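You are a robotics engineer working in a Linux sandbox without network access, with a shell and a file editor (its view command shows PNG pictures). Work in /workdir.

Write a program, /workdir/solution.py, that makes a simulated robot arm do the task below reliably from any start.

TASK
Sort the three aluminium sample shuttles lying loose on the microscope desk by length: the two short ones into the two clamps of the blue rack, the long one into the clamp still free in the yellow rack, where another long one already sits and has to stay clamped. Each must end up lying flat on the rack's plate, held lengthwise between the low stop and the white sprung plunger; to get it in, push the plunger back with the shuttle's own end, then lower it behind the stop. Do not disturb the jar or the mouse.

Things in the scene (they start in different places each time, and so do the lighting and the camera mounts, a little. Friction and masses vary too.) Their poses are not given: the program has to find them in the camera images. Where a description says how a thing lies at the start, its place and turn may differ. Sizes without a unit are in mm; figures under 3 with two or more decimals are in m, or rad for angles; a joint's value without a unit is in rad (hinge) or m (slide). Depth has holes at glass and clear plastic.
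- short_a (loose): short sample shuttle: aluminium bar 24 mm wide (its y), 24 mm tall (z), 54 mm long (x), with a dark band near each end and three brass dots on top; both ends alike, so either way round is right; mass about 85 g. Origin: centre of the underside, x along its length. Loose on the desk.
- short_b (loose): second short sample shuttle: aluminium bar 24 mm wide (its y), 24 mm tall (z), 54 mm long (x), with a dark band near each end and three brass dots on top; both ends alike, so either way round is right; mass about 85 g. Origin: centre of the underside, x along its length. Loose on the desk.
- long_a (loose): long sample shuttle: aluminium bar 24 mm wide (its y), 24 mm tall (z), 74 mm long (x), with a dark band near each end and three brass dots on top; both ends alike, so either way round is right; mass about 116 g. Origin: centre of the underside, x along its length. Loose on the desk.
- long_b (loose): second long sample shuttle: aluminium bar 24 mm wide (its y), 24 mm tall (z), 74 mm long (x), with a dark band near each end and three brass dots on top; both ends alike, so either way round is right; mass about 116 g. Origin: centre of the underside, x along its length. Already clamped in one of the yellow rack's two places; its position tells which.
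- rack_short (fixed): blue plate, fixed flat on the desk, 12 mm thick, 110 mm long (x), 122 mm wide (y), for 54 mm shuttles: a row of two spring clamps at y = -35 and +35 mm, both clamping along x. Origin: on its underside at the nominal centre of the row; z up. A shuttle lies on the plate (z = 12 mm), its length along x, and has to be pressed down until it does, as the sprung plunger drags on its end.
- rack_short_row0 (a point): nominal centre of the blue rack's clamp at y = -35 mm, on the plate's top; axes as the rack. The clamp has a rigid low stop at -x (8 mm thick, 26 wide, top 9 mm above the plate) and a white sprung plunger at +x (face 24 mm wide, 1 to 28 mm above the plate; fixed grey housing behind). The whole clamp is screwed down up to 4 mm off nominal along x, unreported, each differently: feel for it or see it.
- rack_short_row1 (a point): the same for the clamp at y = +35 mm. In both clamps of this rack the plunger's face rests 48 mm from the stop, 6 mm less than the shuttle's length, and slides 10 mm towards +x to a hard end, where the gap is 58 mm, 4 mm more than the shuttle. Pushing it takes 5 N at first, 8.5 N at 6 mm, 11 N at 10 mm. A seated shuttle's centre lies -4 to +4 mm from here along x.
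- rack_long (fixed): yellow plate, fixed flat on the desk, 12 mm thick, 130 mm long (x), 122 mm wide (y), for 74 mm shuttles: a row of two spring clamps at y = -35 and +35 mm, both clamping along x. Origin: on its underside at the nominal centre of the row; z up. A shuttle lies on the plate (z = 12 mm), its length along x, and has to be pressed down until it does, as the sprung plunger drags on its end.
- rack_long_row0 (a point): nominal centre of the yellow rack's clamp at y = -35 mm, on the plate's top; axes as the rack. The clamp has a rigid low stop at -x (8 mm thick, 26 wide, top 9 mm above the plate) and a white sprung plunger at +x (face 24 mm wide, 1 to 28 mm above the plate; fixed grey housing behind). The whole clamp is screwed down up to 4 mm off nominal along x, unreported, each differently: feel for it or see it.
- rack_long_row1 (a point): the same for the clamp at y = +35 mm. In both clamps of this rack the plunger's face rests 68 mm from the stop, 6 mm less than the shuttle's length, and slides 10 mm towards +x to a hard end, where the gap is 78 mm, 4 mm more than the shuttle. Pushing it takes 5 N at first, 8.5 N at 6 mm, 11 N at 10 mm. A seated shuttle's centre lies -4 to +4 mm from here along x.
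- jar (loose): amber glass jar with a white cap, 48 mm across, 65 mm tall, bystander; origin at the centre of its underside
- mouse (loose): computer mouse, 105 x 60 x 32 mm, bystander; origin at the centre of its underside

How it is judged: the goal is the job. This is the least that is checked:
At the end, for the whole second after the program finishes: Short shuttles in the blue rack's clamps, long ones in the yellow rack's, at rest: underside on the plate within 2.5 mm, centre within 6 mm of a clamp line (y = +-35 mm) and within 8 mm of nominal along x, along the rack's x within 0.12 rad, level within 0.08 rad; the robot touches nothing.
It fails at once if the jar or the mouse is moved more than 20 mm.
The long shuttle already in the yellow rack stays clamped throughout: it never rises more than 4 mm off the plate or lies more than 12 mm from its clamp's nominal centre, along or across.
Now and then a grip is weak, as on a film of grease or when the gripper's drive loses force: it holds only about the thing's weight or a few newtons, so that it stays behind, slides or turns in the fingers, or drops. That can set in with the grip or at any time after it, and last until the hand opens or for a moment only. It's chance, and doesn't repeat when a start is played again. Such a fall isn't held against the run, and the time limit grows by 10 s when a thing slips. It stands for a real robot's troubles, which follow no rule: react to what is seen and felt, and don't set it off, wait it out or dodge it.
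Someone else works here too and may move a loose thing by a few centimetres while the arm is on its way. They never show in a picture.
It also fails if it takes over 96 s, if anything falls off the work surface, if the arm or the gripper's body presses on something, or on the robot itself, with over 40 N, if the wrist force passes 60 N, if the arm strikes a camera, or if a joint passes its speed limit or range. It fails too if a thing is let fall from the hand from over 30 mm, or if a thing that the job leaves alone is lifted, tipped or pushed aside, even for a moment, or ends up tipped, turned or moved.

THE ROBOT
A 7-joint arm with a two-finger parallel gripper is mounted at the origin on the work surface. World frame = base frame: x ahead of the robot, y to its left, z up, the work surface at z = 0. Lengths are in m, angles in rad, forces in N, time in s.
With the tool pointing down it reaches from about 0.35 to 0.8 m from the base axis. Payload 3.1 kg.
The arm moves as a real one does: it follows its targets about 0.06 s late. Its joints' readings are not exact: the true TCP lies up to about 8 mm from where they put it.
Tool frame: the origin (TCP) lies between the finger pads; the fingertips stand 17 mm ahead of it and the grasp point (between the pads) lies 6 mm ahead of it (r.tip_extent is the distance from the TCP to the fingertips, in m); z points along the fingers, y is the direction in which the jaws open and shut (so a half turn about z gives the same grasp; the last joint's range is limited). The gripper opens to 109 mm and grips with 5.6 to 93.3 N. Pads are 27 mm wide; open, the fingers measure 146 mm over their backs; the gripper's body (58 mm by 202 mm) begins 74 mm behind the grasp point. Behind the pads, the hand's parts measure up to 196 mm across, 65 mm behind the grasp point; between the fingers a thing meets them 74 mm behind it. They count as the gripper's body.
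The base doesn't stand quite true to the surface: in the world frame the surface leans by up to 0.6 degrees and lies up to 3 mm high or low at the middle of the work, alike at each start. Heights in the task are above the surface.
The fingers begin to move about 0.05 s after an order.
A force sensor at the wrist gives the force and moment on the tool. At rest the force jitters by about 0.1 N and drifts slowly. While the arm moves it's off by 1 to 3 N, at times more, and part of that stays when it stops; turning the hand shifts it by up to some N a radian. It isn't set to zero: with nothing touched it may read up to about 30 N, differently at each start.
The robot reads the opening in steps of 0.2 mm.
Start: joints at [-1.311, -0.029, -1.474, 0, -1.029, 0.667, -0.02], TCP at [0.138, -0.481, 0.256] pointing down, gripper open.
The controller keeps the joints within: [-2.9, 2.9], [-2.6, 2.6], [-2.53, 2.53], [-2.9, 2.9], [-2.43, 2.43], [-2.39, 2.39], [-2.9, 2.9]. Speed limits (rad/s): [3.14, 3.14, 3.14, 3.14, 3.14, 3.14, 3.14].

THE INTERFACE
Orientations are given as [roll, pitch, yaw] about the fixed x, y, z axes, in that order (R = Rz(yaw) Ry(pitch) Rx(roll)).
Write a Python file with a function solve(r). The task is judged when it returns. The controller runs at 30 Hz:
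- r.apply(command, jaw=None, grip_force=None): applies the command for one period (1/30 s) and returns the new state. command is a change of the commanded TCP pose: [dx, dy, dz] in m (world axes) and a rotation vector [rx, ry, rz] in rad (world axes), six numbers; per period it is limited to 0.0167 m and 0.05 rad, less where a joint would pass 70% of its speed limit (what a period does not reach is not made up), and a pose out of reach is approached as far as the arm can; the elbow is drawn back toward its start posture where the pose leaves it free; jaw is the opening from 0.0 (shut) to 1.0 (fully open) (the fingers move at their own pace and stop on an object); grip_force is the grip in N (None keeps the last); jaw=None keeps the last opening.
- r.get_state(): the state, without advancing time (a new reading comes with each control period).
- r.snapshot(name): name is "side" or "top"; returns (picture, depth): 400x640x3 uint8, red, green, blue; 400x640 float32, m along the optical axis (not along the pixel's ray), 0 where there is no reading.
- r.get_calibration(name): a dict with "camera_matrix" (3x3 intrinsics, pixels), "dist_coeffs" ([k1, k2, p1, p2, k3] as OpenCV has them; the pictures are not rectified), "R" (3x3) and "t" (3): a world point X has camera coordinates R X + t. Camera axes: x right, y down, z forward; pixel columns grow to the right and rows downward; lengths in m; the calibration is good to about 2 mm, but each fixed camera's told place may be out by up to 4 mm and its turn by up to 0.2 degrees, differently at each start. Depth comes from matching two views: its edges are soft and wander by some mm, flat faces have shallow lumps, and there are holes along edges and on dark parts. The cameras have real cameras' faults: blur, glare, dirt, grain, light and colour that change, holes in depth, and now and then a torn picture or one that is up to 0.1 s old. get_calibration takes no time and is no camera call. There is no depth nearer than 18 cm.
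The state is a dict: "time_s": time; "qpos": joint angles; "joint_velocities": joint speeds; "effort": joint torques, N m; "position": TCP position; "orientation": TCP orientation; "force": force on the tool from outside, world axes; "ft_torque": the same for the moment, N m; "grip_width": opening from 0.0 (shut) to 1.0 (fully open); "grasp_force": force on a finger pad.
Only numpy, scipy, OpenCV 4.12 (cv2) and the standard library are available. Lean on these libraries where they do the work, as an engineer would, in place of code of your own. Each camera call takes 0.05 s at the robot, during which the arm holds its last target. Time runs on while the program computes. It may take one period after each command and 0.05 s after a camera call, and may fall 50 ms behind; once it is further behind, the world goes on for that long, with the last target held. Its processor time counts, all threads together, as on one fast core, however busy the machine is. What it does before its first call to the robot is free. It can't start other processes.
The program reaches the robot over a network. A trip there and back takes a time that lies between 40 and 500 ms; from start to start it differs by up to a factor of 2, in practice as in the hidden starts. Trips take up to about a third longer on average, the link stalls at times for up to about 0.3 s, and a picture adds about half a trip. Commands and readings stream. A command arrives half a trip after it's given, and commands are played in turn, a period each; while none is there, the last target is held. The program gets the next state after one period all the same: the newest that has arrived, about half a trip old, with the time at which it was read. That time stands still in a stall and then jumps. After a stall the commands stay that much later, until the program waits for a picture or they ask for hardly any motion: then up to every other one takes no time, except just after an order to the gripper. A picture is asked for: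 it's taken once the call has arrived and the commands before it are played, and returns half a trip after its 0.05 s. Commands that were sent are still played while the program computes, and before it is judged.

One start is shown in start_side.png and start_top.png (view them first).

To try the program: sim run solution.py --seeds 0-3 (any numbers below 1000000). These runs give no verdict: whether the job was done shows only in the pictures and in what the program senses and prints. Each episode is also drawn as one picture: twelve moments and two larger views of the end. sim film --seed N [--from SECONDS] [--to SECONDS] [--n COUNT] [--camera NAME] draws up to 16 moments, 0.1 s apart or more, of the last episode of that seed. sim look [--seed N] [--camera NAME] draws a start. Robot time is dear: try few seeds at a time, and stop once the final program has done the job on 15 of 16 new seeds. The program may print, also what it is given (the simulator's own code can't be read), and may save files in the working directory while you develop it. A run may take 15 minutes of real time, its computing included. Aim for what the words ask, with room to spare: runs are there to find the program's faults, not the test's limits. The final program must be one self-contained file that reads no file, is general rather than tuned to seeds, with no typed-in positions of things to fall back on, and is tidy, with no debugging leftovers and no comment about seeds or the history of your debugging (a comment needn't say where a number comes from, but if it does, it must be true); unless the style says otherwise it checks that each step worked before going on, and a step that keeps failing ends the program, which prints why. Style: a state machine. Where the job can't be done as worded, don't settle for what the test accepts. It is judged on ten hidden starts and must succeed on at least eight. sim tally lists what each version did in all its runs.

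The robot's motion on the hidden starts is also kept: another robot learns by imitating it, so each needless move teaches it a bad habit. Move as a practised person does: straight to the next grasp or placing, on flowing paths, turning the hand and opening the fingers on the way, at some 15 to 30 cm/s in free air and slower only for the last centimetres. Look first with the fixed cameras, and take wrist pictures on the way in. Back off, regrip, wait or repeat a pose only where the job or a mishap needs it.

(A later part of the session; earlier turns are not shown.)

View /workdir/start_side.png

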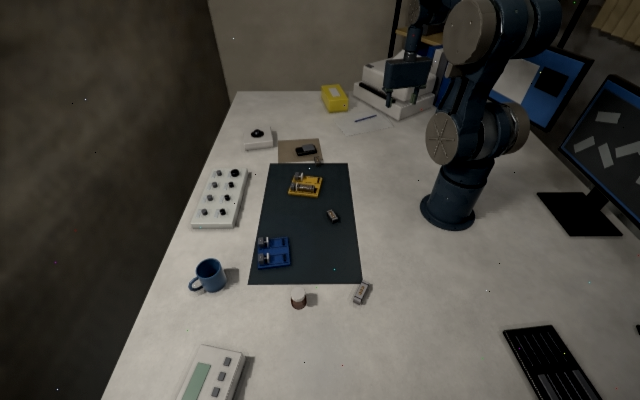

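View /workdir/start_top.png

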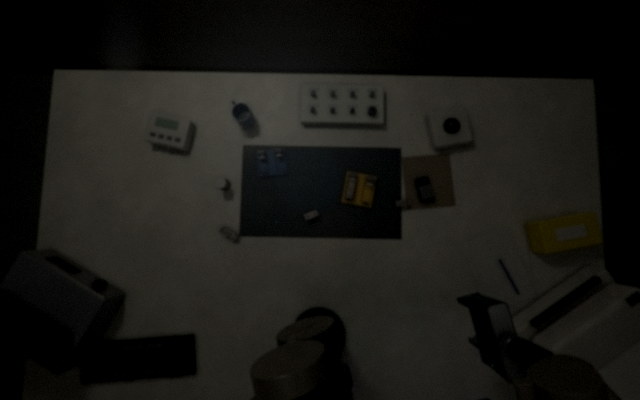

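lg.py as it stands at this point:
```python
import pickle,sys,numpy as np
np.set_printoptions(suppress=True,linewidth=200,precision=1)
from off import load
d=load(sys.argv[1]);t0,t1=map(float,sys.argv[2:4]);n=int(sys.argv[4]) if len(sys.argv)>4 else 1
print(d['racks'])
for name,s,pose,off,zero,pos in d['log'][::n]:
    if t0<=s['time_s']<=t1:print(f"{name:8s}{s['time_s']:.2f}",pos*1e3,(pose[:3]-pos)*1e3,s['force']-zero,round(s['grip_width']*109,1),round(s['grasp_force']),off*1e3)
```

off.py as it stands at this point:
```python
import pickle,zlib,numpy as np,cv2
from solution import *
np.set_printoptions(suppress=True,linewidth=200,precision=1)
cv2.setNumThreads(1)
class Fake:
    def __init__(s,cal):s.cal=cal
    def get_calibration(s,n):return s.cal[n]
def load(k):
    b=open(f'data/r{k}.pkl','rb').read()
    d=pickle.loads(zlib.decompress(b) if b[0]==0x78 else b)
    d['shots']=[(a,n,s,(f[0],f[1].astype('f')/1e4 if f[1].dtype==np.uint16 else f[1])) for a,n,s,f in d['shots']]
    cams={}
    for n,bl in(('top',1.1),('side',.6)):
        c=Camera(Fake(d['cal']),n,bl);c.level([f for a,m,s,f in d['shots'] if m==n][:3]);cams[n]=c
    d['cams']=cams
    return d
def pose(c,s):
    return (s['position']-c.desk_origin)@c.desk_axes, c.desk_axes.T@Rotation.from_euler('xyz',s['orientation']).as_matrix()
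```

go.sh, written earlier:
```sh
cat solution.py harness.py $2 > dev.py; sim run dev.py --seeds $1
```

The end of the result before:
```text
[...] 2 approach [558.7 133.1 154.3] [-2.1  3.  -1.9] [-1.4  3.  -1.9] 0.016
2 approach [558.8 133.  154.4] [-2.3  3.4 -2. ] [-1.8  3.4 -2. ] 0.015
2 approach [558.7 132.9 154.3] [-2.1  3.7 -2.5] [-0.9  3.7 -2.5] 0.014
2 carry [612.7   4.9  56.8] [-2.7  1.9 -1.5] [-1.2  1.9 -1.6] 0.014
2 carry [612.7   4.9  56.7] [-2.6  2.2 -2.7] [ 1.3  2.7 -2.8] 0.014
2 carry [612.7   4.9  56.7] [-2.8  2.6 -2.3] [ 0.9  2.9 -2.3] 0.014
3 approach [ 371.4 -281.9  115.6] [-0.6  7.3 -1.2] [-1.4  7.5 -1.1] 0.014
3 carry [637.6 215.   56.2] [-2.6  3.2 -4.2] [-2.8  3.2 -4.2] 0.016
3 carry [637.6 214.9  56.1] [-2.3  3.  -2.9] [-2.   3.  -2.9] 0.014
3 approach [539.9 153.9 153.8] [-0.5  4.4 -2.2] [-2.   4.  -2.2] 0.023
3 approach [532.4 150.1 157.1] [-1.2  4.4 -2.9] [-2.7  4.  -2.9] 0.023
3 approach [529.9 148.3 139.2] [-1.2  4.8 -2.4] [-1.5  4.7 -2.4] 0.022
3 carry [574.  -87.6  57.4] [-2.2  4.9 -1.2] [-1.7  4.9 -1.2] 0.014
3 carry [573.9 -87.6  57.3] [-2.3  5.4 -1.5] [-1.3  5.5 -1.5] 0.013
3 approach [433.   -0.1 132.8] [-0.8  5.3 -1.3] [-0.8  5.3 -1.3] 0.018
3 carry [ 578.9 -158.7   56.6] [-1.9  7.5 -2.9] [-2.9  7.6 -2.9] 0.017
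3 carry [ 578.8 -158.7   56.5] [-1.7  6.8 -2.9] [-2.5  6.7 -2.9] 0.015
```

```bash
cd /workdir; bash go.sh 4-9
```

```text
seed 4: ran (49.66 s, 1.77 s of it while the program computed)
  peaks (forces smoothed over 0.04 s; joint_speed as a share of its limit): {'wrist_N': 24.38, 'joint_speed': 0.45}
  printed:
     12.2 s  a 74 mm shuttle is clamped
     17.6 s  the shuttle slipped out
    FOUND Shuttle(length=0.054, pos=array([ 0.54848211, -0.01402611,  0.        ]), yaw=np.float64(0.5542040663668716), pitch=0, tries=0)
     28.4 s  a 54 mm shuttle is clamped
     40.0 s  a 54 mm shuttle is clamped
    SEAT side 0.074 0 [0.1 5.7 1.8] 0.007 -0.004 4.5
    SEAT side 0.054 0 [1.4 0.2 1.7] -0.014 -0.0 4.0
    SEAT side 0.054 1 [1.1 0.6 0.4] 0.006 -0.025 3.1
     42.4 s  all shuttles are clamped
     survey@0.0 choose@1.6 approach@1.6 grasp@4.3(yaw -1.25) carry@6.3 push@9.1[ 3.4  0.6 14.4] lower@10.2[-1.1 -0.4  3. ] release@12.0 record@12.2
     choose@12.2 approach@12.2 grasp@14.5(yaw 0.59) carry@16.8 search@17.6 grasp@19.7(yaw 0.55) carry@22.1 push@24.8[ 7.4 -1.1 14. ] lower@26.1[2.8 0.8 0.2] release@28.1 record@28.4
     choose@28.4 approach@28.4 grasp@30.7(yaw -1.11) carry@32.8 push@36.1[ 6.6 -1.9 13.2] lower@37.5[ 2.2  1.  -1. ] release@39.7 record@40.0
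     choose@40.0 inspect@40.0
    END 42.4
    TOP 0.074 1 pre [-1.8 -0.2] 0.005
    TOP 0.074 0 put [0.8 0.4] -0.012
    TOP 0.054 0 put [3.2 0.7] 0.001
    TOP 0.054 1 put [2.5 2.4] 0.005
    saved 13
seed 5: ran (45.31 s, 1.95 s of it while the program computed)
  peaks (forces smoothed over 0.04 s; joint_speed as a share of its limit): {'wrist_N': 27.06, 'joint_speed': 0.38}
  printed:
     14.0 s  a 74 mm shuttle is clamped
     25.6 s  a 54 mm shuttle is clamped
     36.8 s  a 54 mm shuttle is clamped
    SEAT side 0.074 1 [-0.   2.4  1.2] 0.004 -0.034 3.2
    SEAT side 0.054 1 [0.8 4.5 1.1] -0.057 -0.011 3.7
    SEAT side 0.054 0 [1.2 4.3 1.9] 0.049 -0.052 5.0
     38.9 s  all shuttles are clamped
     survey@0.0 choose@1.9 approach@1.9 grasp@4.8(yaw 0.58) carry@6.9 push@10.7[ 6.5 -1.2 14.6] lower@11.9[2.1 1.  0.8] release@13.8 record@14.0
     choose@14.0 approach@14.0 grasp@16.6(yaw 0.84) carry@18.9 push@22.0[ 9.5 -0.4 14.5] lower@23.3[ 4.9 -0.2 -0.9] release@25.4 record@25.6
     choose@25.6 approach@25.6 grasp@28.2(yaw -0.65) carry@30.5 push@33.0[ 5.3  0.6 14.2] lower@34.4[ 0.9 -0.2 -0.9] release@36.6 record@36.8
     choose@36.8 inspect@36.8
    END 38.85
    TOP 0.074 0 pre [-1.3 -2.2] -0.003
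    TOP 0.074 1 put [0.9 3.5] -0.005
    TOP 0.054 1 put [1.3 0.8] 0.006
    TOP 0.054 0 put [ 0.6 -0.3] -0.037
    saved 10
seed 6: ran (48.04 s, 2.23 s of it while the program computed)
  peaks (forces smoothed over 0.04 s; joint_speed as a share of its limit): {'wrist_N': 23.97, 'joint_speed': 0.43}
  printed:
     13.5 s  a 54 mm shuttle is clamped
     24.8 s  a 74 mm shuttle is clamped
     35.4 s  a 54 mm shuttle is clamped
    SEAT side 0.074 0 [1.4 2.8 2.3] 0.036 -0.052 5.2
    SEAT side 0.054 0 [ 5.1 -0.6 -0.2] 0.117 -0.174 4.3
    SEAT side 0.054 0 [ 4.7 -0.4  0.2] 0.114 -0.172 3.8
     38.0 s  a shuttle does not lie right in its clamp
    SEAT side 0.054 0 [ 2.7 -0.6  0.1] 0.047 -0.086 3.8
     39.6 s  a 54 mm shuttle is clamped
    SEAT side 0.074 0 [1.5 2.9 2.4] 0.047 -0.055 5.0
    SEAT side 0.054 1 [ 2.4 -0.2 -0.3] 0.058 -0.078 2.5
    SEAT side 0.054 0 [ 3.6 -0.5  0.1] 0.072 -0.117 3.6
     40.9 s  all shuttles are clamped
     survey@0.0 choose@1.4 approach@1.4 grasp@4.2(yaw 0.66) carry@6.3 push@10.0[10.  -1.3 13.8] lower@11.4[5.8 1.  1.3] release@13.3 record@13.5
     choose@13.5 approach@13.5 grasp@15.7(yaw -0.81) carry@17.9 push@21.7[10.6  1.  14.6] lower@22.9[ 6.  -0.6 -1.8] release@24.6 record@24.8
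     choose@24.8 approach@24.8 grasp@27.3(yaw 1.03) carry@29.5 push@32.5[ 7.7 -0.9 14.7] lower@33.6[ 3.6  0.9 -0.8] release@35.2 record@35.4
     choose@35.4 inspect@35.4 search@38.0 record@39.6
     choose@39.6 inspect@39.6
    END 40.8667
    TOP 0.074 1 pre [-0.4  0.3] -0.007
    TOP 0.074 0 put [ 3.2 -1.2] -0.015
    TOP 0.054 1 put [0.6 1.4] 0.023
    TOP 0.054 0 put [1.3 0.3] 0.029
    saved 12
seed 7: ran (51.35 s, 1.97 s of it while the program computed)
  peaks (forces smoothed over 0.04 s; joint_speed as a share of its limit): {'wrist_N': 24.4, 'joint_speed': 0.27}
  printed:
      8.0 s  the grip went weak
    FOUND Shuttle(length=0.054, pos=array([ 0.56971591, -0.23646574,  0.        ]), yaw=np.float64(3.003220539556595), pitch=0, tries=0)
     20.5 s  a 54 mm shuttle is clamped
     30.6 s  a 54 mm shuttle is clamped
     42.0 s  a 74 mm shuttle is clamped
    SEAT side 0.074 1 [0.8 2.  1. ] -0.04 0.008 2.7
    SEAT side 0.054 0 [-0.6  2.5  1.2] -0.05 0.014 3.8
    SEAT side 0.054 1 [2.6 3.7 0.1] 0.023 -0.017 3.5
     44.4 s  all shuttles are clamped
     survey@0.0 choose@1.5 approach@1.5 grasp@4.1(yaw -0.28) carry@6.3 set_down@8.0 search@10.4 grasp@12.9(yaw -0.14) carry@15.3 push@17.4[ 6.5  0.9 14.4] lower@18.6[ 2.  -0.3  0.2] release@20.3 record@20.5
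     choose@20.5 approach@20.5 grasp@22.7(yaw 0.13) carry@24.9 push@27.1[ 7.9  0.7 14.1] lower@28.4[ 3.3 -0.2 -1.4] release@30.4 record@30.6
     choose@30.6 approach@30.6 grasp@33.9(yaw 1.03) carry@36.1 push@38.9[ 8.3 -0.3 14.3] lower@40.1[ 4.4  0.1 -0.4] release@41.9 record@42.0
     choose@42.0 inspect@42.0
    END 44.35
    TOP 0.074 0 pre [ 1.1 -0.6] -0.026
    TOP 0.074 1 put [3.6 2.3] -0.009
    TOP 0.054 0 put [ 0.6 -0.5] 0.012
    TOP 0.054 1 put [1.8 1. ] 0.029
    saved 11
seed 8: ran (45.38 s, 1.71 s of it while the program computed)
  peaks (forces smoothed over 0.04 s; joint_speed as a share of its limit): {'wrist_N': 25.83, 'joint_speed': 0.49}; upsets: ['short_a was moved 16 mm at 20.1 s']
  printed:
     13.6 s  a 74 mm shuttle is clamped
     24.5 s  a 54 mm shuttle is clamped
     27.6 s  the shuttle has moved
    Shuttle(length=0.054, pos=array([0.50399615, 0.3253564 , 0.        ]), yaw=np.float64(1.7257733642645616), pitch=0, tries=0) Shuttle(length=0.054, pos=array([0.49521948, 0.31249587, 0.        ]), yaw=np.float64(1.7003473232485171), pitch=0.0, tries=0)
     36.2 s  a 54 mm shuttle is clamped
    SEAT side 0.074 1 [-7.7  0.5  4.6] -0.073 0.151 4.3
    SEAT side 0.074 1 [-6.7  0.3  4.3] -0.009 0.092 4.4
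    SEAT side 0.054 1 [1.1 1.  0.7] 0.002 -0.043 3.4
    SEAT side 0.054 0 [ 1.6 -0.5  0.9] 0.025 -0.063 3.0
     38.8 s  all shuttles are clamped
     survey@0.0 choose@1.4 approach@1.4 grasp@4.2(yaw -2.01) carry@6.4 push@9.9[12.   0.8 14.2] lower@11.4[ 9.3 -1.3  7.8] release@13.3 record@13.6
     choose@13.6 approach@13.6 grasp@16.4(yaw -0.10) carry@18.8 push@21.3[ 5.8 -0.5 14.4] lower@22.5[ 1.2  0.1 -0.6] release@24.3 record@24.5
     choose@24.5 approach@24.5 grasp@27.6(yaw -1.42) carry@29.7 push@32.8[13.4 -0.4 14.3] lower@34.2[ 9.1 -0.2 -1.3] release@36.0 record@36.2
     choose@36.2 inspect@36.2
    END 38.8333
    TOP 0.074 0 pre [-0.2  0.8] -0.021
    TOP 0.074 1 put [-1.7  2.8] 0.013
    TOP 0.054 1 put [0.3 0.5] -0.027
    TOP 0.054 0 put [1.1 0.1] -0.03
    saved 15
seed 9: ran (42.67 s, 1.57 s of it while the program computed)
  peaks (forces smoothed over 0.04 s; joint_speed as a share of its limit): {'wrist_N': 22.99, 'joint_speed': 0.52}; upsets: ['short_a was moved 22 mm at 8.3 s']
  printed:
     12.7 s  a 74 mm shuttle is clamped
     15.5 s  the shuttle has moved
    Shuttle(length=0.054, pos=array([0.46796169, 0.19997909, 0.        ]), yaw=np.float64(2.1099612082322996), pitch=0, tries=0) Shuttle(length=0.054, pos=array([0.4873789 , 0.21215173, 0.        ]), yaw=np.float64(2.1274698017106646), pitch=0.0, tries=0)
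     23.8 s  a 54 mm shuttle is clamped
     34.8 s  a 54 mm shuttle is clamped
    SEAT side 0.074 0 [-1.2  3.9  2.5] -0.038 0.045 4.6
    SEAT side 0.054 1 [-0.3  2.8 -0. ] -0.018 0.031 3.9
    SEAT side 0.054 0 [-1.2  4.5  2.4] -0.007 0.066 4.5
     36.5 s  all shuttles are clamped
     survey@0.0 choose@1.4 approach@1.4 grasp@4.1(yaw -1.83) carry@6.0 push@9.5[ 4.1  0.1 14.2] lower@10.7[-0.3  0.   0.6] release@12.4 record@12.7
     choose@12.7 approach@12.7 grasp@15.5(yaw -1.03) carry@17.6 push@20.4[ 7.9  0.7 14.2] lower@21.6[ 3.7 -0.4  0.3] release@23.6 record@23.8
     choose@23.8 approach@23.8 grasp@26.6(yaw -1.34) carry@28.7 push@31.7[ 4.3  1.  14.4] lower@32.8[-0.2 -0.8  2. ] release@34.6 record@34.8
     choose@34.8 inspect@34.8
    END 36.45
    TOP 0.074 1 pre [-0.8 -0.8] 0.009
    TOP 0.074 0 put [-0.2 -1.7] -0.034
    TOP 0.054 1 put [1.  1.5] 0.026
    TOP 0.054 0 put [ 0.6 -0. ] 0.017
    saved 14
seed 4 drawn, picture: /workdir/pics/film_26_4.png
seed 5 drawn, picture: /workdir/pics/film_26_5.png
seed 6 drawn, picture: /workdir/pics/film_26_6.png
seed 7 drawn, picture: /workdir/pics/film_26_7.png
seed 8 drawn, picture: /workdir/pics/film_26_8.png
seed 9 drawn, picture: /workdir/pics/film_26_9.png
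6 run
```

```bash
cd /workdir; python3 lg.py 15 10.4 13.7; python3 lg.py 15 5.8 9.9 4; python3 lg.py 11 6.3 10.5 3; cat > crop.py <<'E'
from off import *
import sys
rows=[]
for k in sys.argv[1:]:
    d=load(k);t=[]
    for n in('top','side'):
        im=np.mean([f[0] for a,m,s,f in d['shots'] if m==n][-3:],0)
        for L,p,y,sh in d['racks']:
            a=cv2.getRectSubPix(im.astype('f'),(50,44),tuple(d['cams'][n].project(p+[.01,0,.02]).round()+.5))[...,::-1]
            t.append(cv2.resize(((a/np.percentile(a,99)).clip(0,1)**.7*255).astype('u1'),None,fx=9,fy=9,interpolation=cv2.INTER_CUBIC))
    rows.append(np.hstack(t))
cv2.imwrite('pics/o.png',np.vstack(rows))
E
python3 crop.py 15 12 13
```

View /workdir/pics/o.png

```text
[(0.074, array([ 0.6, -0.2,  0. ]), np.float64(-0.04983591409596735), (np.float64(0.00012894641291213277), np.float64(-0.0029326691325945167))), (0.054, array([0.6, 0.1, 0. ]), np.float64(0.12933588962047854), (np.float64(-0.003716538638405881), np.float64(-0.004609733265491042)))]
push    10.43 [ 639.  -198.5   50.5] [ 4.9 -0.8  1.2] [ 0.1  0.1 -0. ] 23.7 69 [-3.  -1.3 -3.7]
push    10.47 [ 640.2 -198.6   50.6] [ 4.9 -0.8  1.1] [ 0.1  0.2 -0.4] 23.7 69 [-3.  -1.3 -3.7]
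push    10.50 [ 641.2 -198.6   50.7] [ 5.  -0.8  1.1] [ 0.  -0.2 -0.3] 23.7 69 [-3.  -1.3 -3.7]
push    10.53 [ 641.2 -198.5   50.7] [ 6.2 -1.   1.1] [-2.7 -0.2  0.7] 23.7 69 [-3.  -1.3 -3.7]
push    10.56 [ 641.2 -198.4   50.6] [ 7.3 -1.2  1.2] [-4.3 -0.1  1.1] 23.7 69 [-3.  -1.3 -3.7]
push    10.60 [ 641.6 -198.3   50.3] [ 8.1 -1.4  1.6] [-5.4  0.2  1.2] 23.7 69 [-3.  -1.3 -3.7]
push    10.63 [ 642.5 -198.3   50.1] [ 8.4 -1.5  1.8] [-5.8  0.4  1.4] 23.7 69 [-3.  -1.3 -3.7]
push    10.67 [ 643.6 -198.4   50.1] [ 8.4 -1.5  1.9] [-5.7  0.6  1.4] 23.7 69 [-3.  -1.3 -3.7]
push    10.70 [ 644.6 -198.4   50.1] [ 8.7 -1.6  2. ] [-6.6  0.3  1.5] 23.7 69 [-3.  -1.3 -3.7]
push    10.73 [ 645.4 -198.5   50.1] [ 9.  -1.7  2.1] [-7.1  0.1  1.7] 23.7 69 [-3.  -1.3 -3.7]
push    10.77 [ 646.1 -198.5   50.1] [ 9.4 -1.8  2.2] [-7.4  0.1  1.4] 23.7 69 [-3.  -1.3 -3.7]
push    10.78 [ 646.6 -198.6   50. ] [10.2 -1.8  2.3] [-7.5  0.3  1.7] 23.7 69 [-3.  -1.3 -3.7]
push    10.83 [ 647.7 -198.6   49.9] [10.2 -1.9  2.4] [-8.6  0.   2. ] 23.7 69 [-3.  -1.3 -3.7]
push    10.87 [ 649.  -198.7   49.9] [10.  -2.   2.6] [-7.3  0.8  0.1] 23.7 52 [-3.  -1.3 -3.7]
push    10.88 [ 649.6 -198.8   49.9] [10.6 -2.   2.6] [-7.6  0.2 -0. ] 23.5 70 [-3.  -1.3 -3.7]
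push    10.93 [ 651.3 -198.9   49.9] [10.  -2.   2.8] [-8.   0.5  0.6] 23.5 70 [-3.  -1.3 -3.7]
push    10.97 [ 652.2 -198.9   49.9] [10.3 -2.1  2.8] [-8.6  0.5  1. ] 23.5 70 [-3.  -1.3 -3.7]
push    10.99 [ 652.8 -198.9   49.9] [10.9 -2.1  2.9] [-8.8  0.6  1.6] 23.5 70 [-3.  -1.3 -3.7]
push    11.02 [ 653.4 -198.9   49.9] [11.5 -2.2  3. ] [-9.   0.9  1.9] 23.5 70 [-3.  -1.3 -3.7]
push    11.02 [ 653.4 -198.9   49.9] [12.6 -2.3  3.1] [-9.   0.9  1.9] 23.5 70 [-3.  -1.3 -3.7]
push    11.02 [ 653.4 -198.9   49.9] [13.6 -2.4  3.1] [-9.   0.9  1.9] 23.5 70 [-3.  -1.3 -3.7]
push    11.02 [ 653.4 -198.9   49.9] [14.1 -2.4  3.1] [-9.   0.9  1.9] 23.5 70 [-3.  -1.3 -3.7]
push    11.02 [ 653.4 -198.9   49.9] [14.2 -2.4  3.1] [-9.   0.9  1.9] 23.5 70 [-3.  -1.3 -3.7]
push    11.02 [ 653.4 -198.9   49.9] [14.3 -2.4  3.1] [-9.   0.9  1.9] 23.5 70 [-3.  -1.3 -3.7]
push    11.23 [ 656.  -198.9   49. ] [11.7 -2.5  4. ] [-10.5   0.7   1.2] 23.5 70 [-3.  -1.3 -3.7]
push    11.27 [ 655.9 -198.9   49.1] [12.2 -2.5  4. ] [-10.9   1.   -0.6] 23.5 70 [-3.  -1.3 -3.7]
push    11.30 [ 656.  -198.9   49.2] [12.6 -2.6  4.1] [-10.4   0.8  -0.9] 23.5 70 [-3.  -1.3 -3.7]
push    11.33 [ 656.  -198.9   49.2] [13.5 -2.8  4.3] [-10.6   0.4  -0.6] 23.5 70 [-3.  -1.3 -3.7]
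push    11.37 [ 656.1 -198.9   49.3] [13.9 -2.8  4.3] [-11.9   0.4  -1.6] 23.5 70 [-3.  -1.3 -3.7]
push    11.39 [ 656.2 -198.9   49.3] [14.1 -2.9  4.4] [-13.3   0.3  -0.8] 23.5 70 [-3.  -1.3 -3.7]
push    11.43 [ 656.3 -198.8   49.2] [14.1 -3.   4.7] [-15.5   0.1   3.2] 23.5 70 [-3.  -1.3 -3.7]
lower   11.47 [ 656.3 -198.8   49. ] [12.6 -3.   4.5] [-15.8   0.5   2.9] 23.5 70 [-3.  -1.3 -3.7]
lower   11.48 [ 656.3 -198.7   48.9] [11.2 -3.   4.3] [-15.7   0.3   2.7] 23.5 70 [-3.  -1.3 -3.7]
lower   11.53 [ 656.3 -198.5   48.5] [ 9.8 -3.1  4.4] [-15.4   0.5   2.2] 23.5 70 [-3.  -1.3 -3.7]
lower   11.57 [ 656.3 -198.5   48.4] [ 8.4 -3.1  4.1] [-15.7   0.4   2. ] 23.5 70 [-3.  -1.3 -3.7]
lower   11.60 [ 656.4 -198.5   48.6] [ 6.9 -3.   3.6] [-16.4   0.6  -0.5] 23.5 70 [-3.  -1.3 -3.7]
lower   11.63 [ 656.4 -198.5   48.6] [ 5.4 -2.9  3.2] [-17.3   0.5  -0.1] 23.5 70 [-3.  -1.3 -3.7]
lower   11.66 [ 656.4 -198.5   48.5] [ 5.2 -3.   3. ] [-17.8   0.2   1.9] 23.5 70 [-3.  -1.3 -3.7]
lower   11.69 [ 656.4 -198.5   48.5] [ 5.1 -3.1  2.5] [-18.6   0.3   2.7] 23.5 70 [-3.  -1.3 -3.7]
lower   11.73 [ 656.5 -198.5   48.5] [ 4.9 -3.2  1.7] [-18.4   0.8   3.1] 23.5 70 [-3.  -1.3 -3.7]
lower   11.77 [ 656.4 -198.5   48.4] [ 4.8 -3.3  1. ] [-17.2   0.5   3.9] 23.5 70 [-3.  -1.3 -3.7]
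lower   11.80 [ 656.3 -198.4   48.1] [ 4.8 -3.5  0.4] [-15.3  -0.1   2.9] 23.5 70 [-3.  -1.3 -3.7]
lower   11.83 [ 656.2 -198.3   47.9] [ 4.7 -3.7 -0.2] [-13.4  -0.2   1.9] 23.5 70 [-3.  -1.3 -3.7]
lower   11.87 [ 656.2 -198.3   47.8] [ 4.7 -3.8 -1. ] [-11.4  -0.2   0.9] 23.5 70 [-3.  -1.3 -3.7]
lower   11.90 [ 655.9 -198.1   47.9] [ 4.8 -4.  -1.7] [-9.3  1.7 -1.1] 23.7 30 [-3.  -1.3 -3.7]
lower   11.93 [ 655.2 -198.1   47.9] [ 5.4 -4.2 -2. ] [-9.8  0.3 -1.3] 23.7 30 [-3.  -1.3 -3.7]
lower   11.96 [ 654.2 -198.    47.8] [ 6.4 -4.4 -2.1] [-11.    0.6  -1.2] 23.7 30 [-3.  -1.3 -3.7]
lower   12.00 [ 654.4 -198.2   47.8] [ 6.2 -4.4 -2.1] [-9.6  2.1 -0. ] 23.7 30 [-3.  -1.3 -3.7]
lower   12.03 [ 654.8 -198.3   47.6] [ 5.9 -4.4 -1.9] [-9.1  1.6  1.8] 23.7 30 [-3.  -1.3 -3.7]
lower   12.07 [ 655.  -198.3   47.4] [ 5.6 -4.4 -1.9] [-9.7  1.3  2.2] 23.7 30 [-3.  -1.3 -3.7]
lower   12.10 [ 655.1 -198.5   47. ] [ 5.6 -4.4 -1.7] [-9.9  1.6  2.5] 23.7 30 [-3.  -1.3 -3.7]
lower   12.13 [ 656.2 -199.    46.4] [ 4.4 -4.  -1.4] [-7.6  0.7  0.9] 23.7 30 [-3.  -1.3 -3.7]
lower   12.17 [ 657.1 -199.2   45.7] [ 3.4 -3.8 -1.1] [-5.7  1.1  1.3] 23.7 30 [-3.  -1.3 -3.7]
lower   12.20 [ 657.2 -199.5   45. ] [ 3.1 -3.5 -1. ] [-6.3  0.5  1.2] 23.7 30 [-3.  -1.3 -3.7]
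lower   12.23 [ 656.8 -199.5   44.4] [ 3.3 -3.5 -1.1] [-6.1  0.6  2.4] 23.7 30 [-3.  -1.3 -3.7]
lower   12.27 [ 656.6 -199.6   44.3] [ 3.3 -3.5 -1.6] [-6.3  1.6  3.4] 23.7 30 [-3.  -1.3 -3.7]
lower   12.30 [ 656.7 -199.7   44.4] [ 3.1 -3.4 -2. ] [-6.9  0.9  1.2] 23.7 30 [-3.  -1.3 -3.7]
lower   12.33 [ 656.9 -199.8   44.4] [ 2.7 -3.3 -2.1] [-6.2  1.6  4.1] 23.7 30 [-3.  -1.3 -3.7]
lower   12.37 [ 656.8 -199.8   44.4] [ 2.6 -3.3 -2.1] [-6.1  1.7  4.4] 23.7 30 [-3.  -1.3 -3.7]
lower   12.39 [ 656.8 -199.8   44.4] [ 2.4 -3.2 -2.2] [-6.1  1.9  4.1] 23.7 30 [-3.  -1.3 -3.7]
lower   12.43 [ 656.8 -199.8   44.3] [ 2.2 -3.2 -2.1] [-6.5  1.8  5.7] 23.7 30 [-3.  -1.3 -3.7]
lower   12.47 [ 656.9 -199.9   44.3] [ 2.  -3.1 -2.2] [-6.7  2.2  7.2] 23.7 30 [-3.  -1.3 -3.7]
lower   12.50 [ 656.9 -200.    44.2] [ 1.8 -3.  -2.1] [-6.8  2.2  9.6] 23.7 30 [-3.  -1.3 -3.7]
lower   12.53 [ 657.  -200.    44.1] [ 1.6 -2.9 -2.1] [-7.1  2.5 11.7] 23.7 30 [-3.  -1.3 -3.7]
lower   12.57 [ 657.  -200.2   44. ] [ 1.4 -2.7 -2. ] [-7.1  2.3 11.6] 23.7 30 [-3.  -1.3 -3.7]
lower   12.60 [ 657.2 -200.2   43.7] [ 1.  -2.7 -1.8] [-6.6  2.1 11.9] 23.7 30 [-3.  -1.3 -3.7]
lower   12.63 [ 657.3 -200.3   43.3] [ 0.7 -2.5 -1.6] [-5.8  2.4 12. ] 23.7 30 [-3.  -1.3 -3.7]
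lower   12.67 [ 657.4 -200.3   43. ] [ 0.3 -2.4 -1.7] [-5.3  2.1 12.4] 23.7 30 [-3.  -1.3 -3.7]
lower   12.70 [ 657.5 -200.4   42.8] [-0.7 -2.3 -0.9] [-5.1  2.2 12.5] 23.7 30 [-3.  -1.3 -3.7]
lower   12.73 [ 657.5 -200.4   42.8] [-1.7 -2.3 -0.3] [-4.9  2.3 12.7] 23.7 30 [-3.  -1.3 -3.7]
lower   12.77 [ 657.5 -200.4   42.7] [-2.  -2.2 -0.2] [-4.9  2.2 13.2] 23.7 30 [-3.  -1.3 -3.7]
lower   12.80 [ 657.5 -200.4   42.7] [-2.5 -2.2 -0.2] [-4.8  2.2 12.7] 23.7 30 [-3.  -1.3 -3.7]
lower   12.83 [ 657.5 -200.4   42.7] [-3.4 -2.2 -0.2] [-4.7  2.3 12.9] 23.7 30 [-3.  -1.3 -3.7]
lower   12.87 [ 657.5 -200.4   42.7] [-4.3 -2.1 -0.2] [-4.6  2.2 12.9] 23.7 30 [-3.  -1.3 -3.7]
lower   12.90 [ 657.5 -200.4   42.7] [-4.7 -2.1 -0.2] [-4.6  2.3 12.6] 23.7 30 [-3.  -1.3 -3.7]
lower   12.93 [ 657.5 -200.5   42.7] [-5.  -2.  -0.2] [-4.6  2.3 13.5] 23.7 30 [-3.  -1.3 -3.7]
lower   12.97 [ 657.5 -200.5   42.5] [-5. -2. -0.] [-4.1  1.9 13.4] 23.7 30 [-3.  -1.3 -3.7]
lower   13.00 [ 657.2 -200.6   42.4] [-4.8 -1.9  0.1] [-2.6  0.7 12.4] 23.7 30 [-3.  -1.3 -3.7]
lower   13.03 [ 656.1 -200.6   42.5] [-3.9 -1.9  0. ] [-3.6  0.9  7.4] 23.7 30 [-3.  -1.3 -3.7]
lower   13.07 [ 654.9 -200.6   42.5] [-3.1 -1.9 -0. ] [-5.   0.6  6.2] 23.7 30 [-3.  -1.3 -3.7]
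lower   13.10 [ 654.5 -200.6   42.5] [-3.4 -1.8 -0. ] [-3.5  1.4  8.4] 23.7 30 [-3.  -1.3 -3.7]
lower   13.13 [ 654.3 -200.6   42.6] [-4.1 -1.7 -0.1] [-2.7  0.7  7.4] 23.7 30 [-3.  -1.3 -3.7]
lower   13.17 [ 653.8 -200.7   42.6] [-4.1 -1.7 -0.1] [-2.7  0.6  6.8] 23.7 30 [-3.  -1.3 -3.7]
lower   13.17 [ 653.8 -200.7   42.6] [-4.7 -1.6 -0.1] [-2.7  0.6  6.8] 23.7 30 [-3.  -1.3 -3.7]
lower   13.23 [ 653.5 -200.9   42.8] [-4.6 -1.4 -0.3] [-1.6  0.8  4.9] 23.7 30 [-3.  -1.3 -3.7]
lower   13.27 [ 653.6 -200.8   42.8] [-4.9 -1.5 -0.3] [-1.5  0.9  6. ] 23.7 30 [-3.  -1.3 -3.7]
lower   13.29 [ 653.5 -200.9   42.8] [-5.  -1.4 -0.3] [-1.5  1.2  7.1] 23.7 30 [-3.  -1.3 -3.7]
lower   13.32 [ 653.5 -200.9   42.8] [-5.  -1.4 -0.3] [-0.7  1.8  8. ] 23.7 30 [-3.  -1.3 -3.7]
release 13.36 [ 653.5 -200.9   42.8] [-5.  -1.4 -0.3] [0.3 1.6 8.4] 23.7 30 [-3.  -1.3 -3.7]
release 13.40 [ 653.4 -201.1   43. ] [-4.9 -1.2 -0.5] [1.2 1.1 6.8] 23.7 30 [-3.  -1.3 -3.7]
release 13.43 [ 653.1 -201.4   43.1] [-4.6 -0.9 -0.6] [1.3 0.1 4.9] 23.7 30 [-3.  -1.3 -3.7]
release 13.47 [ 652.6 -201.5   43.1] [-4.1 -0.8 -0.6] [ 1.3 -0.1  5. ] 23.7 30 [-3.  -1.3 -3.7]
release 13.50 [ 652.  -201.6   43.1] [-3.5 -0.7 -0.6] [ 1.2 -0.3  5.1] 23.7 30 [-3.  -1.3 -3.7]
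release 13.53 [ 651.4 -201.6   43.1] [-2.9 -0.7 -0.6] [ 1.4 -0.4  5.6] 23.7 30 [-3.  -1.3 -3.7]
release 13.57 [ 651.  -201.6   43. ] [-2.5 -0.7 -0.5] [ 1.  -0.   2.1] 24.1 0 [-3.  -1.3 -3.7]
release 13.59 [ 650.5 -201.6   42.8] [-2.  -0.7 -0.3] [ 0.9 -0.3  2.1] 26.0 0 [-3.  -1.3 -3.7]
release 13.63 [ 649.5 -201.4   42. ] [-1.  -0.9  0.5] [ 0.5 -0.2  1.4] 32.0 0 [-3.  -1.3 -3.7]
approach13.65 [ 649.  -201.3   41.6] [-0.5 -1.   1. ] [0.2 0.1 1. ] 34.6 0 [-3.  -1.3 -3.7]
approach13.70 [ 648.2 -201.1   41. ] [ 0.3 -1.1  1.7] [-0.3  0.1  0.6] 39.4 0 [-3.  -1.3 -3.7]
[(0.074, array([ 0.6, -0.2,  0. ]), np.float64(-0.04983591409596735), (np.float64(0.00012894641291213277), np.float64(-0.0029326691325945167))), (0.054, array([0.6, 0.1, 0. ]), np.float64(0.12933588962047854), (np.float64(-0.003716538638405881), np.float64(-0.004609733265491042)))]
grasp   5.84 [ 397.  -190.8   25.2] [-0.2 -0.6 -1.8] [-0.1  0.1 -0.1] 56.1 0 [-2.7 -1.9 -1.7]
grasp   5.98 [ 397.  -190.8   23. ] [-0.2 -0.6  0. ] [ 0.  -0.2  0.1] 56.1 0 [-2.7 -1.9 -1.7]
grasp   6.12 [ 397.1 -190.8   22.7] [-0.4 -0.6  0.3] [-0.  -0.2  0.2] 56.1 0 [-2.7 -1.9 -1.7]
grasp   6.25 [ 397.1 -191.    22.7] [-0.4 -0.4  0.3] [-0.2 -0.3  0.2] 37.3 0 [-2.7 -1.9 -1.7]
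grasp   6.38 [ 397.2 -191.    22.7] [-0.4 -0.4  0.3] [-0.4  0.1  1.6] 23.7 69 [-2.7 -1.9 -1.7]
carry   6.52 [ 397.2 -191.    22.7] [-0.4 -0.4  0.8] [-0.2  0.1  2.1] 23.7 69 [-2.7 -1.9 -1.7]
carry   6.63 [ 397.2 -191.    22.7] [-0.4 -0.4  5. ] [-0.3 -0.1  2.1] 23.7 69 [-2.7 -1.9 -1.7]
carry   6.78 [ 395.2 -190.1   24.1] [ 1.5 -1.3 13.1] [-0.5  0.1 -1.9] 23.7 69 [-2.7 -1.9 -1.7]
carry   6.92 [ 395.6 -190.5   34.8] [ 2.1 -0.9 16.3] [-0.3  0.1 -1.4] 23.7 69 [-2.7 -1.9 -1.7]
carry   7.05 [ 397.5 -191.7   50.3] [ 4.7  0.1 15.2] [-0.1  0.5 -1.5] 23.7 69 [-2.7 -1.9 -1.7]
carry   7.18 [ 402.2 -192.2   65.8] [ 8.8  0.4 10.6] [-0.5  0.  -0.6] 23.7 69 [-2.7 -1.9 -1.7]
carry   7.32 [ 411.5 -192.8   78.1] [12.8  0.6  3.8] [ 0.7 -0.6 -1.3] 23.7 69 [-2.7 -1.9 -1.7]
carry   7.45 [ 423.9 -192.8   83.8] [17.3  0.1 -0.8] [-1.1  0.1 -1.1] 23.7 69 [-2.7 -1.9 -1.7]
carry   7.58 [ 440.4 -193.    84.3] [18.5 -0.1 -1.3] [-0.2 -0.2 -0.6] 23.7 69 [-2.7 -1.9 -1.7]
carry   7.72 [ 457.6 -193.2   83.3] [19.1 -0.5 -0.3] [-0.6  0.4 -1.3] 23.7 69 [-2.7 -1.9 -1.7]
carry   7.85 [ 475.2 -193.6   83. ] [19.3 -0.6 -0. ] [-0.1  0.2 -1.2] 23.7 69 [-2.7 -1.9 -1.7]
carry   7.97 [ 491.7 -194.    82.8] [20.5 -0.7  0.2] [-0.  -0.2 -0.7] 23.7 69 [-2.7 -1.9 -1.7]
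carry   8.11 [ 509.3 -194.5   82.5] [20.7 -0.7  0.5] [-0.5  0.4 -0.9] 23.7 69 [-2.7 -1.9 -1.7]
carry   8.25 [ 527.9 -195.    82.2] [19.8 -0.7  0.8] [-0.3 -0.9 -1.3] 23.7 69 [-2.7 -1.9 -1.7]
carry   8.38 [ 545.5 -195.5   81.9] [20.  -0.8  1.1] [-0.  -0.3 -1.6] 23.7 69 [-2.7 -1.9 -1.7]
carry   8.52 [ 563.1 -195.9   81.6] [19.8 -0.8  1.2] [-0.3 -0.3 -1.5] 23.7 69 [-2.7 -1.9 -1.7]
carry   8.64 [ 579.5 -196.4   81.1] [18.6 -0.7 -0.3] [ 0.4 -0.1 -0.6] 23.7 69 [-2.7 -1.9 -1.7]
carry   8.78 [ 596.2 -196.9   79.1] [13.8 -0.6 -2.7] [ 0.6  0.6 -0.8] 23.7 69 [-2.7 -1.9 -1.7]
carry   8.92 [ 608.1 -197.2   74.4] [10.3 -0.6 -4.5] [ 1.5  0.1 -1. ] 23.7 69 [-2.7 -1.9 -1.7]
carry   9.05 [ 616.4 -197.5   67.5] [ 6.4 -0.6 -4.4] [ 1.  -0.1 -0.9] 23.7 69 [-2.7 -1.9 -1.7]
carry   9.18 [ 620.9 -197.5   60.7] [ 4.1 -0.7 -2.6] [ 0.6 -0.4 -1.5] 23.7 69 [-2.7 -1.9 -1.7]
carry   9.32 [ 623.2 -197.4   56.7] [ 2.9 -0.7 -1.1] [ 0.6 -0.2 -1. ] 23.7 69 [-2.7 -1.9 -1.7]
carry   9.44 [ 625.3 -197.7   54.9] [ 1.  -0.5  0.1] [ 0.6 -0.2 -1.7] 23.7 69 [-2.7 -1.9 -1.7]
push    9.90 [ 626.4 -197.3   53. ] [-0.1 -0.3 -0.1] [ 0.2 -0.2  0.2] 23.7 69 [-3.  -1.3 -3.7]
[(0.074, array([0.6, 0.1, 0. ]), np.float64(0.1357609056661298), (np.float64(-0.00023574677225885816), np.float64(-0.0051447838837878675))), (0.054, array([ 0.7, -0.2,  0. ]), np.float64(6.1602990924269685), (np.float64(-0.003789333933042559), np.float64(-0.004373060258181532)))]
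carry   6.33 [ 424.4 -180.9   22.7] [-0.3 -0.4  0.4] [0.1 0.1 0.9] 23.7 70 [1.  2.9 0.2]
carry   6.42 [ 424.4 -180.9   22.7] [-0.3 -0.4  1.5] [0.1 0.1 1.1] 23.7 70 [1.  2.9 0.2]
carry   6.54 [ 424.4 -180.9   22.7] [-0.3 -0.4  5.1] [0.2 0.1 0.6] 23.7 70 [1.  2.9 0.2]
carry   6.63 [ 423.3 -180.4   23.4] [ 0.8 -0.9 11.1] [ 0.7 -0.1 -1. ] 23.7 70 [1.  2.9 0.2]
carry   6.73 [ 422.  -179.9   28.8] [ 2.5 -1.5 15.4] [-1.  -0.3 -1.7] 23.7 70 [1.  2.9 0.2]
carry   6.83 [ 423.6 -180.7   38.8] [ 3.7 -1.6 16.6] [ 0.1 -0.4 -1.5] 23.7 70 [1.  2.9 0.2]
carry   6.93 [ 425.4 -181.6   50.9] [ 9.1 -3.  15.4] [-1.  0. -1.] 23.7 70 [1.  2.9 0.2]
carry   7.03 [ 430.4 -183.6   62.1] [16.2 -4.8 13. ] [-1.1  0.5 -0.3] 23.7 70 [1.  2.9 0.2]
carry   7.14 [ 443.  -187.7   75.1] [20.7 -6.2  5.7] [-1.2  0.1  0.3] 23.7 70 [1.  2.9 0.2]
carry   7.23 [ 456.8 -192.    81.4] [28.7 -8.8  2.1] [-1.5  0.2  0.5] 23.7 70 [1.  2.9 0.2]
carry   7.33 [ 476.4 -198.2   84.9] [ 34.  -10.5  -0.9] [-0.2  0.6 -0.2] 23.9 6 [1.  2.9 0.2]
carry   7.43 [ 500.2 -205.8   85.4] [ 35.2 -10.9  -1.4] [-0.7 -0.5 -0.5] 23.5 70 [1.  2.9 0.2]
carry   7.53 [ 525.4 -213.8   84. ] [31.8 -9.8 -0. ] [-0.   0.1 -0.4] 23.5 70 [1.  2.9 0.2]
carry   7.64 [ 550.3 -221.6   82.5] [23.9 -7.4  1.5] [ 1.4  0.  -1.4] 23.5 70 [1.  2.9 0.2]
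carry   7.73 [ 567.4 -227.1   81.7] [19.  -5.8  2.3] [ 1.6 -0.1 -1.2] 23.5 70 [1.  2.9 0.2]
carry   7.83 [ 581.2 -231.4   81.3] [12.4 -3.7  2.7] [ 1.  -0.1 -1.3] 23.5 70 [1.  2.9 0.2]
carry   7.94 [ 590.9 -234.5   81.1] [ 5.5 -1.5  2.9] [ 0.9 -0.1 -0.8] 23.5 70 [1.  2.9 0.2]
set_down8.04 [ 594.8 -235.6   81.3] [ 2.  -0.5  2.7] [ 0.7 -0.3 -0.8] 23.5 70 [1.  2.9 0.2]
set_down8.14 [ 595.8 -235.7   82.5] [ 0.7 -0.4  1.2] [-0.2  0.1 -0.4] 23.5 70 [1.  2.9 0.2]
set_down8.22 [ 595.7 -235.5   82.7] [-0.8 -0.6  0.5] [-0.2  0.1 -1.1] 23.5 70 [1.  2.9 0.2]
set_down8.33 [ 595.9 -235.7   83.4] [-4.7 -0.9 -0.9] [ 0.2 -0.2 -0.5] 23.5 70 [1.  2.9 0.2]
set_down8.44 [ 593.8 -235.1   82.7] [-7.8 -2.2 -2.4] [ 0.8  0.8 -0.6] 23.5 70 [1.  2.9 0.2]
set_down8.53 [ 589.2 -235.6   81.5] [-8.5 -2.4 -6. ] [-0.   0.4 -0.5] 23.5 70 [1.  2.9 0.2]
set_down8.63 [ 583.5 -237.1   78.3] [-8.1 -1.6 -9.5] [ 0.5 -0.1  0.1] 23.5 70 [1.  2.9 0.2]
set_down8.73 [ 577.9 -238.2   71.9] [ -7.   -1.3 -10. ] [ 0.1 -0.5 -0.3] 23.5 70 [1.  2.9 0.2]
set_down8.83 [ 571.8 -238.6   63.7] [-3.2 -1.3 -8.5] [-0.1  0.2 -0.9] 23.5 70 [1.  2.9 0.2]
set_down8.93 [ 567.4 -239.    56.7] [ 0.6 -1.  -7.3] [-0.7  0.  -1.1] 23.5 70 [1.  2.9 0.2]
set_down9.04 [ 568.1 -239.9   51.5] [-0.1 -0.1 -5.4] [ 0.3 -0.1 -0.3] 23.5 70 [1.  2.9 0.2]
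set_down9.14 [ 568.2 -239.8   46.6] [-0.2 -0.2 -1.5] [ 0.8 -0.1 -1.2] 23.5 70 [1.  2.9 0.2]
set_down9.22 [ 567.2 -239.4   44.1] [ 0.8 -0.6  0.9] [-0.2  0.2 -1.5] 23.5 70 [1.  2.9 0.2]
set_down9.34 [ 568.1 -239.8   44.5] [-0.1 -0.2  0.2] [ 0.4 -0.3  0.9] 23.5 70 [1.  2.9 0.2]
set_down9.44 [ 568.  -239.6   44.2] [ 0.  -0.4 -1.8] [-0.2 -0.2  0.6] 23.5 70 [1.  2.9 0.2]
set_down9.53 [ 568.5 -239.9   44. ] [-0.5 -0.1 -3.7] [-0.2  0.4  1.1] 23.5 70 [1.  2.9 0.2]
set_down9.63 [ 569.5 -240.3   41.5] [-1.5  0.3 -2.3] [ 0.9 -0.2  1.2] 23.5 70 [1.  2.9 0.2]
set_down9.73 [ 567.2 -239.2   38.6] [ 0.8 -0.8 -2.2] [-0.8  0.1 -0.1] 23.5 70 [1.  2.9 0.2]
set_down9.83 [ 568.6 -239.9   37.7] [-0.6 -0.1 -3.3] [ 0.4 -0.1  1.3] 23.5 70 [1.  2.9 0.2]
set_down9.93 [ 568.5 -239.8   34.6] [-0.5 -0.2 -2.1] [ 0.8 -0.7  0.5] 23.5 70 [1.  2.9 0.2]
set_down10.03 [ 567.1 -239.1   32.3] [ 0.9 -0.9 -2.8] [-0.7  0.3  0.5] 23.5 70 [1.  2.9 0.2]
set_down10.13 [ 568.9 -239.9   30.7] [-0.9 -0.1 -2.9] [ 0.8 -0.1  0.9] 23.5 70 [1.  2.9 0.2]
set_down10.23 [ 568.  -239.5   27.6] [-0.  -0.5 -2.2] [-1.3  0.2 13.6] 23.5 70 [1.  2.9 0.2]
set_down10.33 [ 569.1 -240.    27.5] [-1.1 -0.  -2.1] [-2.8  0.8 17.8] 23.5 70 [1.  2.9 0.2]
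set_down10.43 [ 569.6 -240.1   25.6] [-1.6  0.1 -0.2] [ 2.2 -0.4  1.5] 30.4 0 [1.  2.9 0.2]
```

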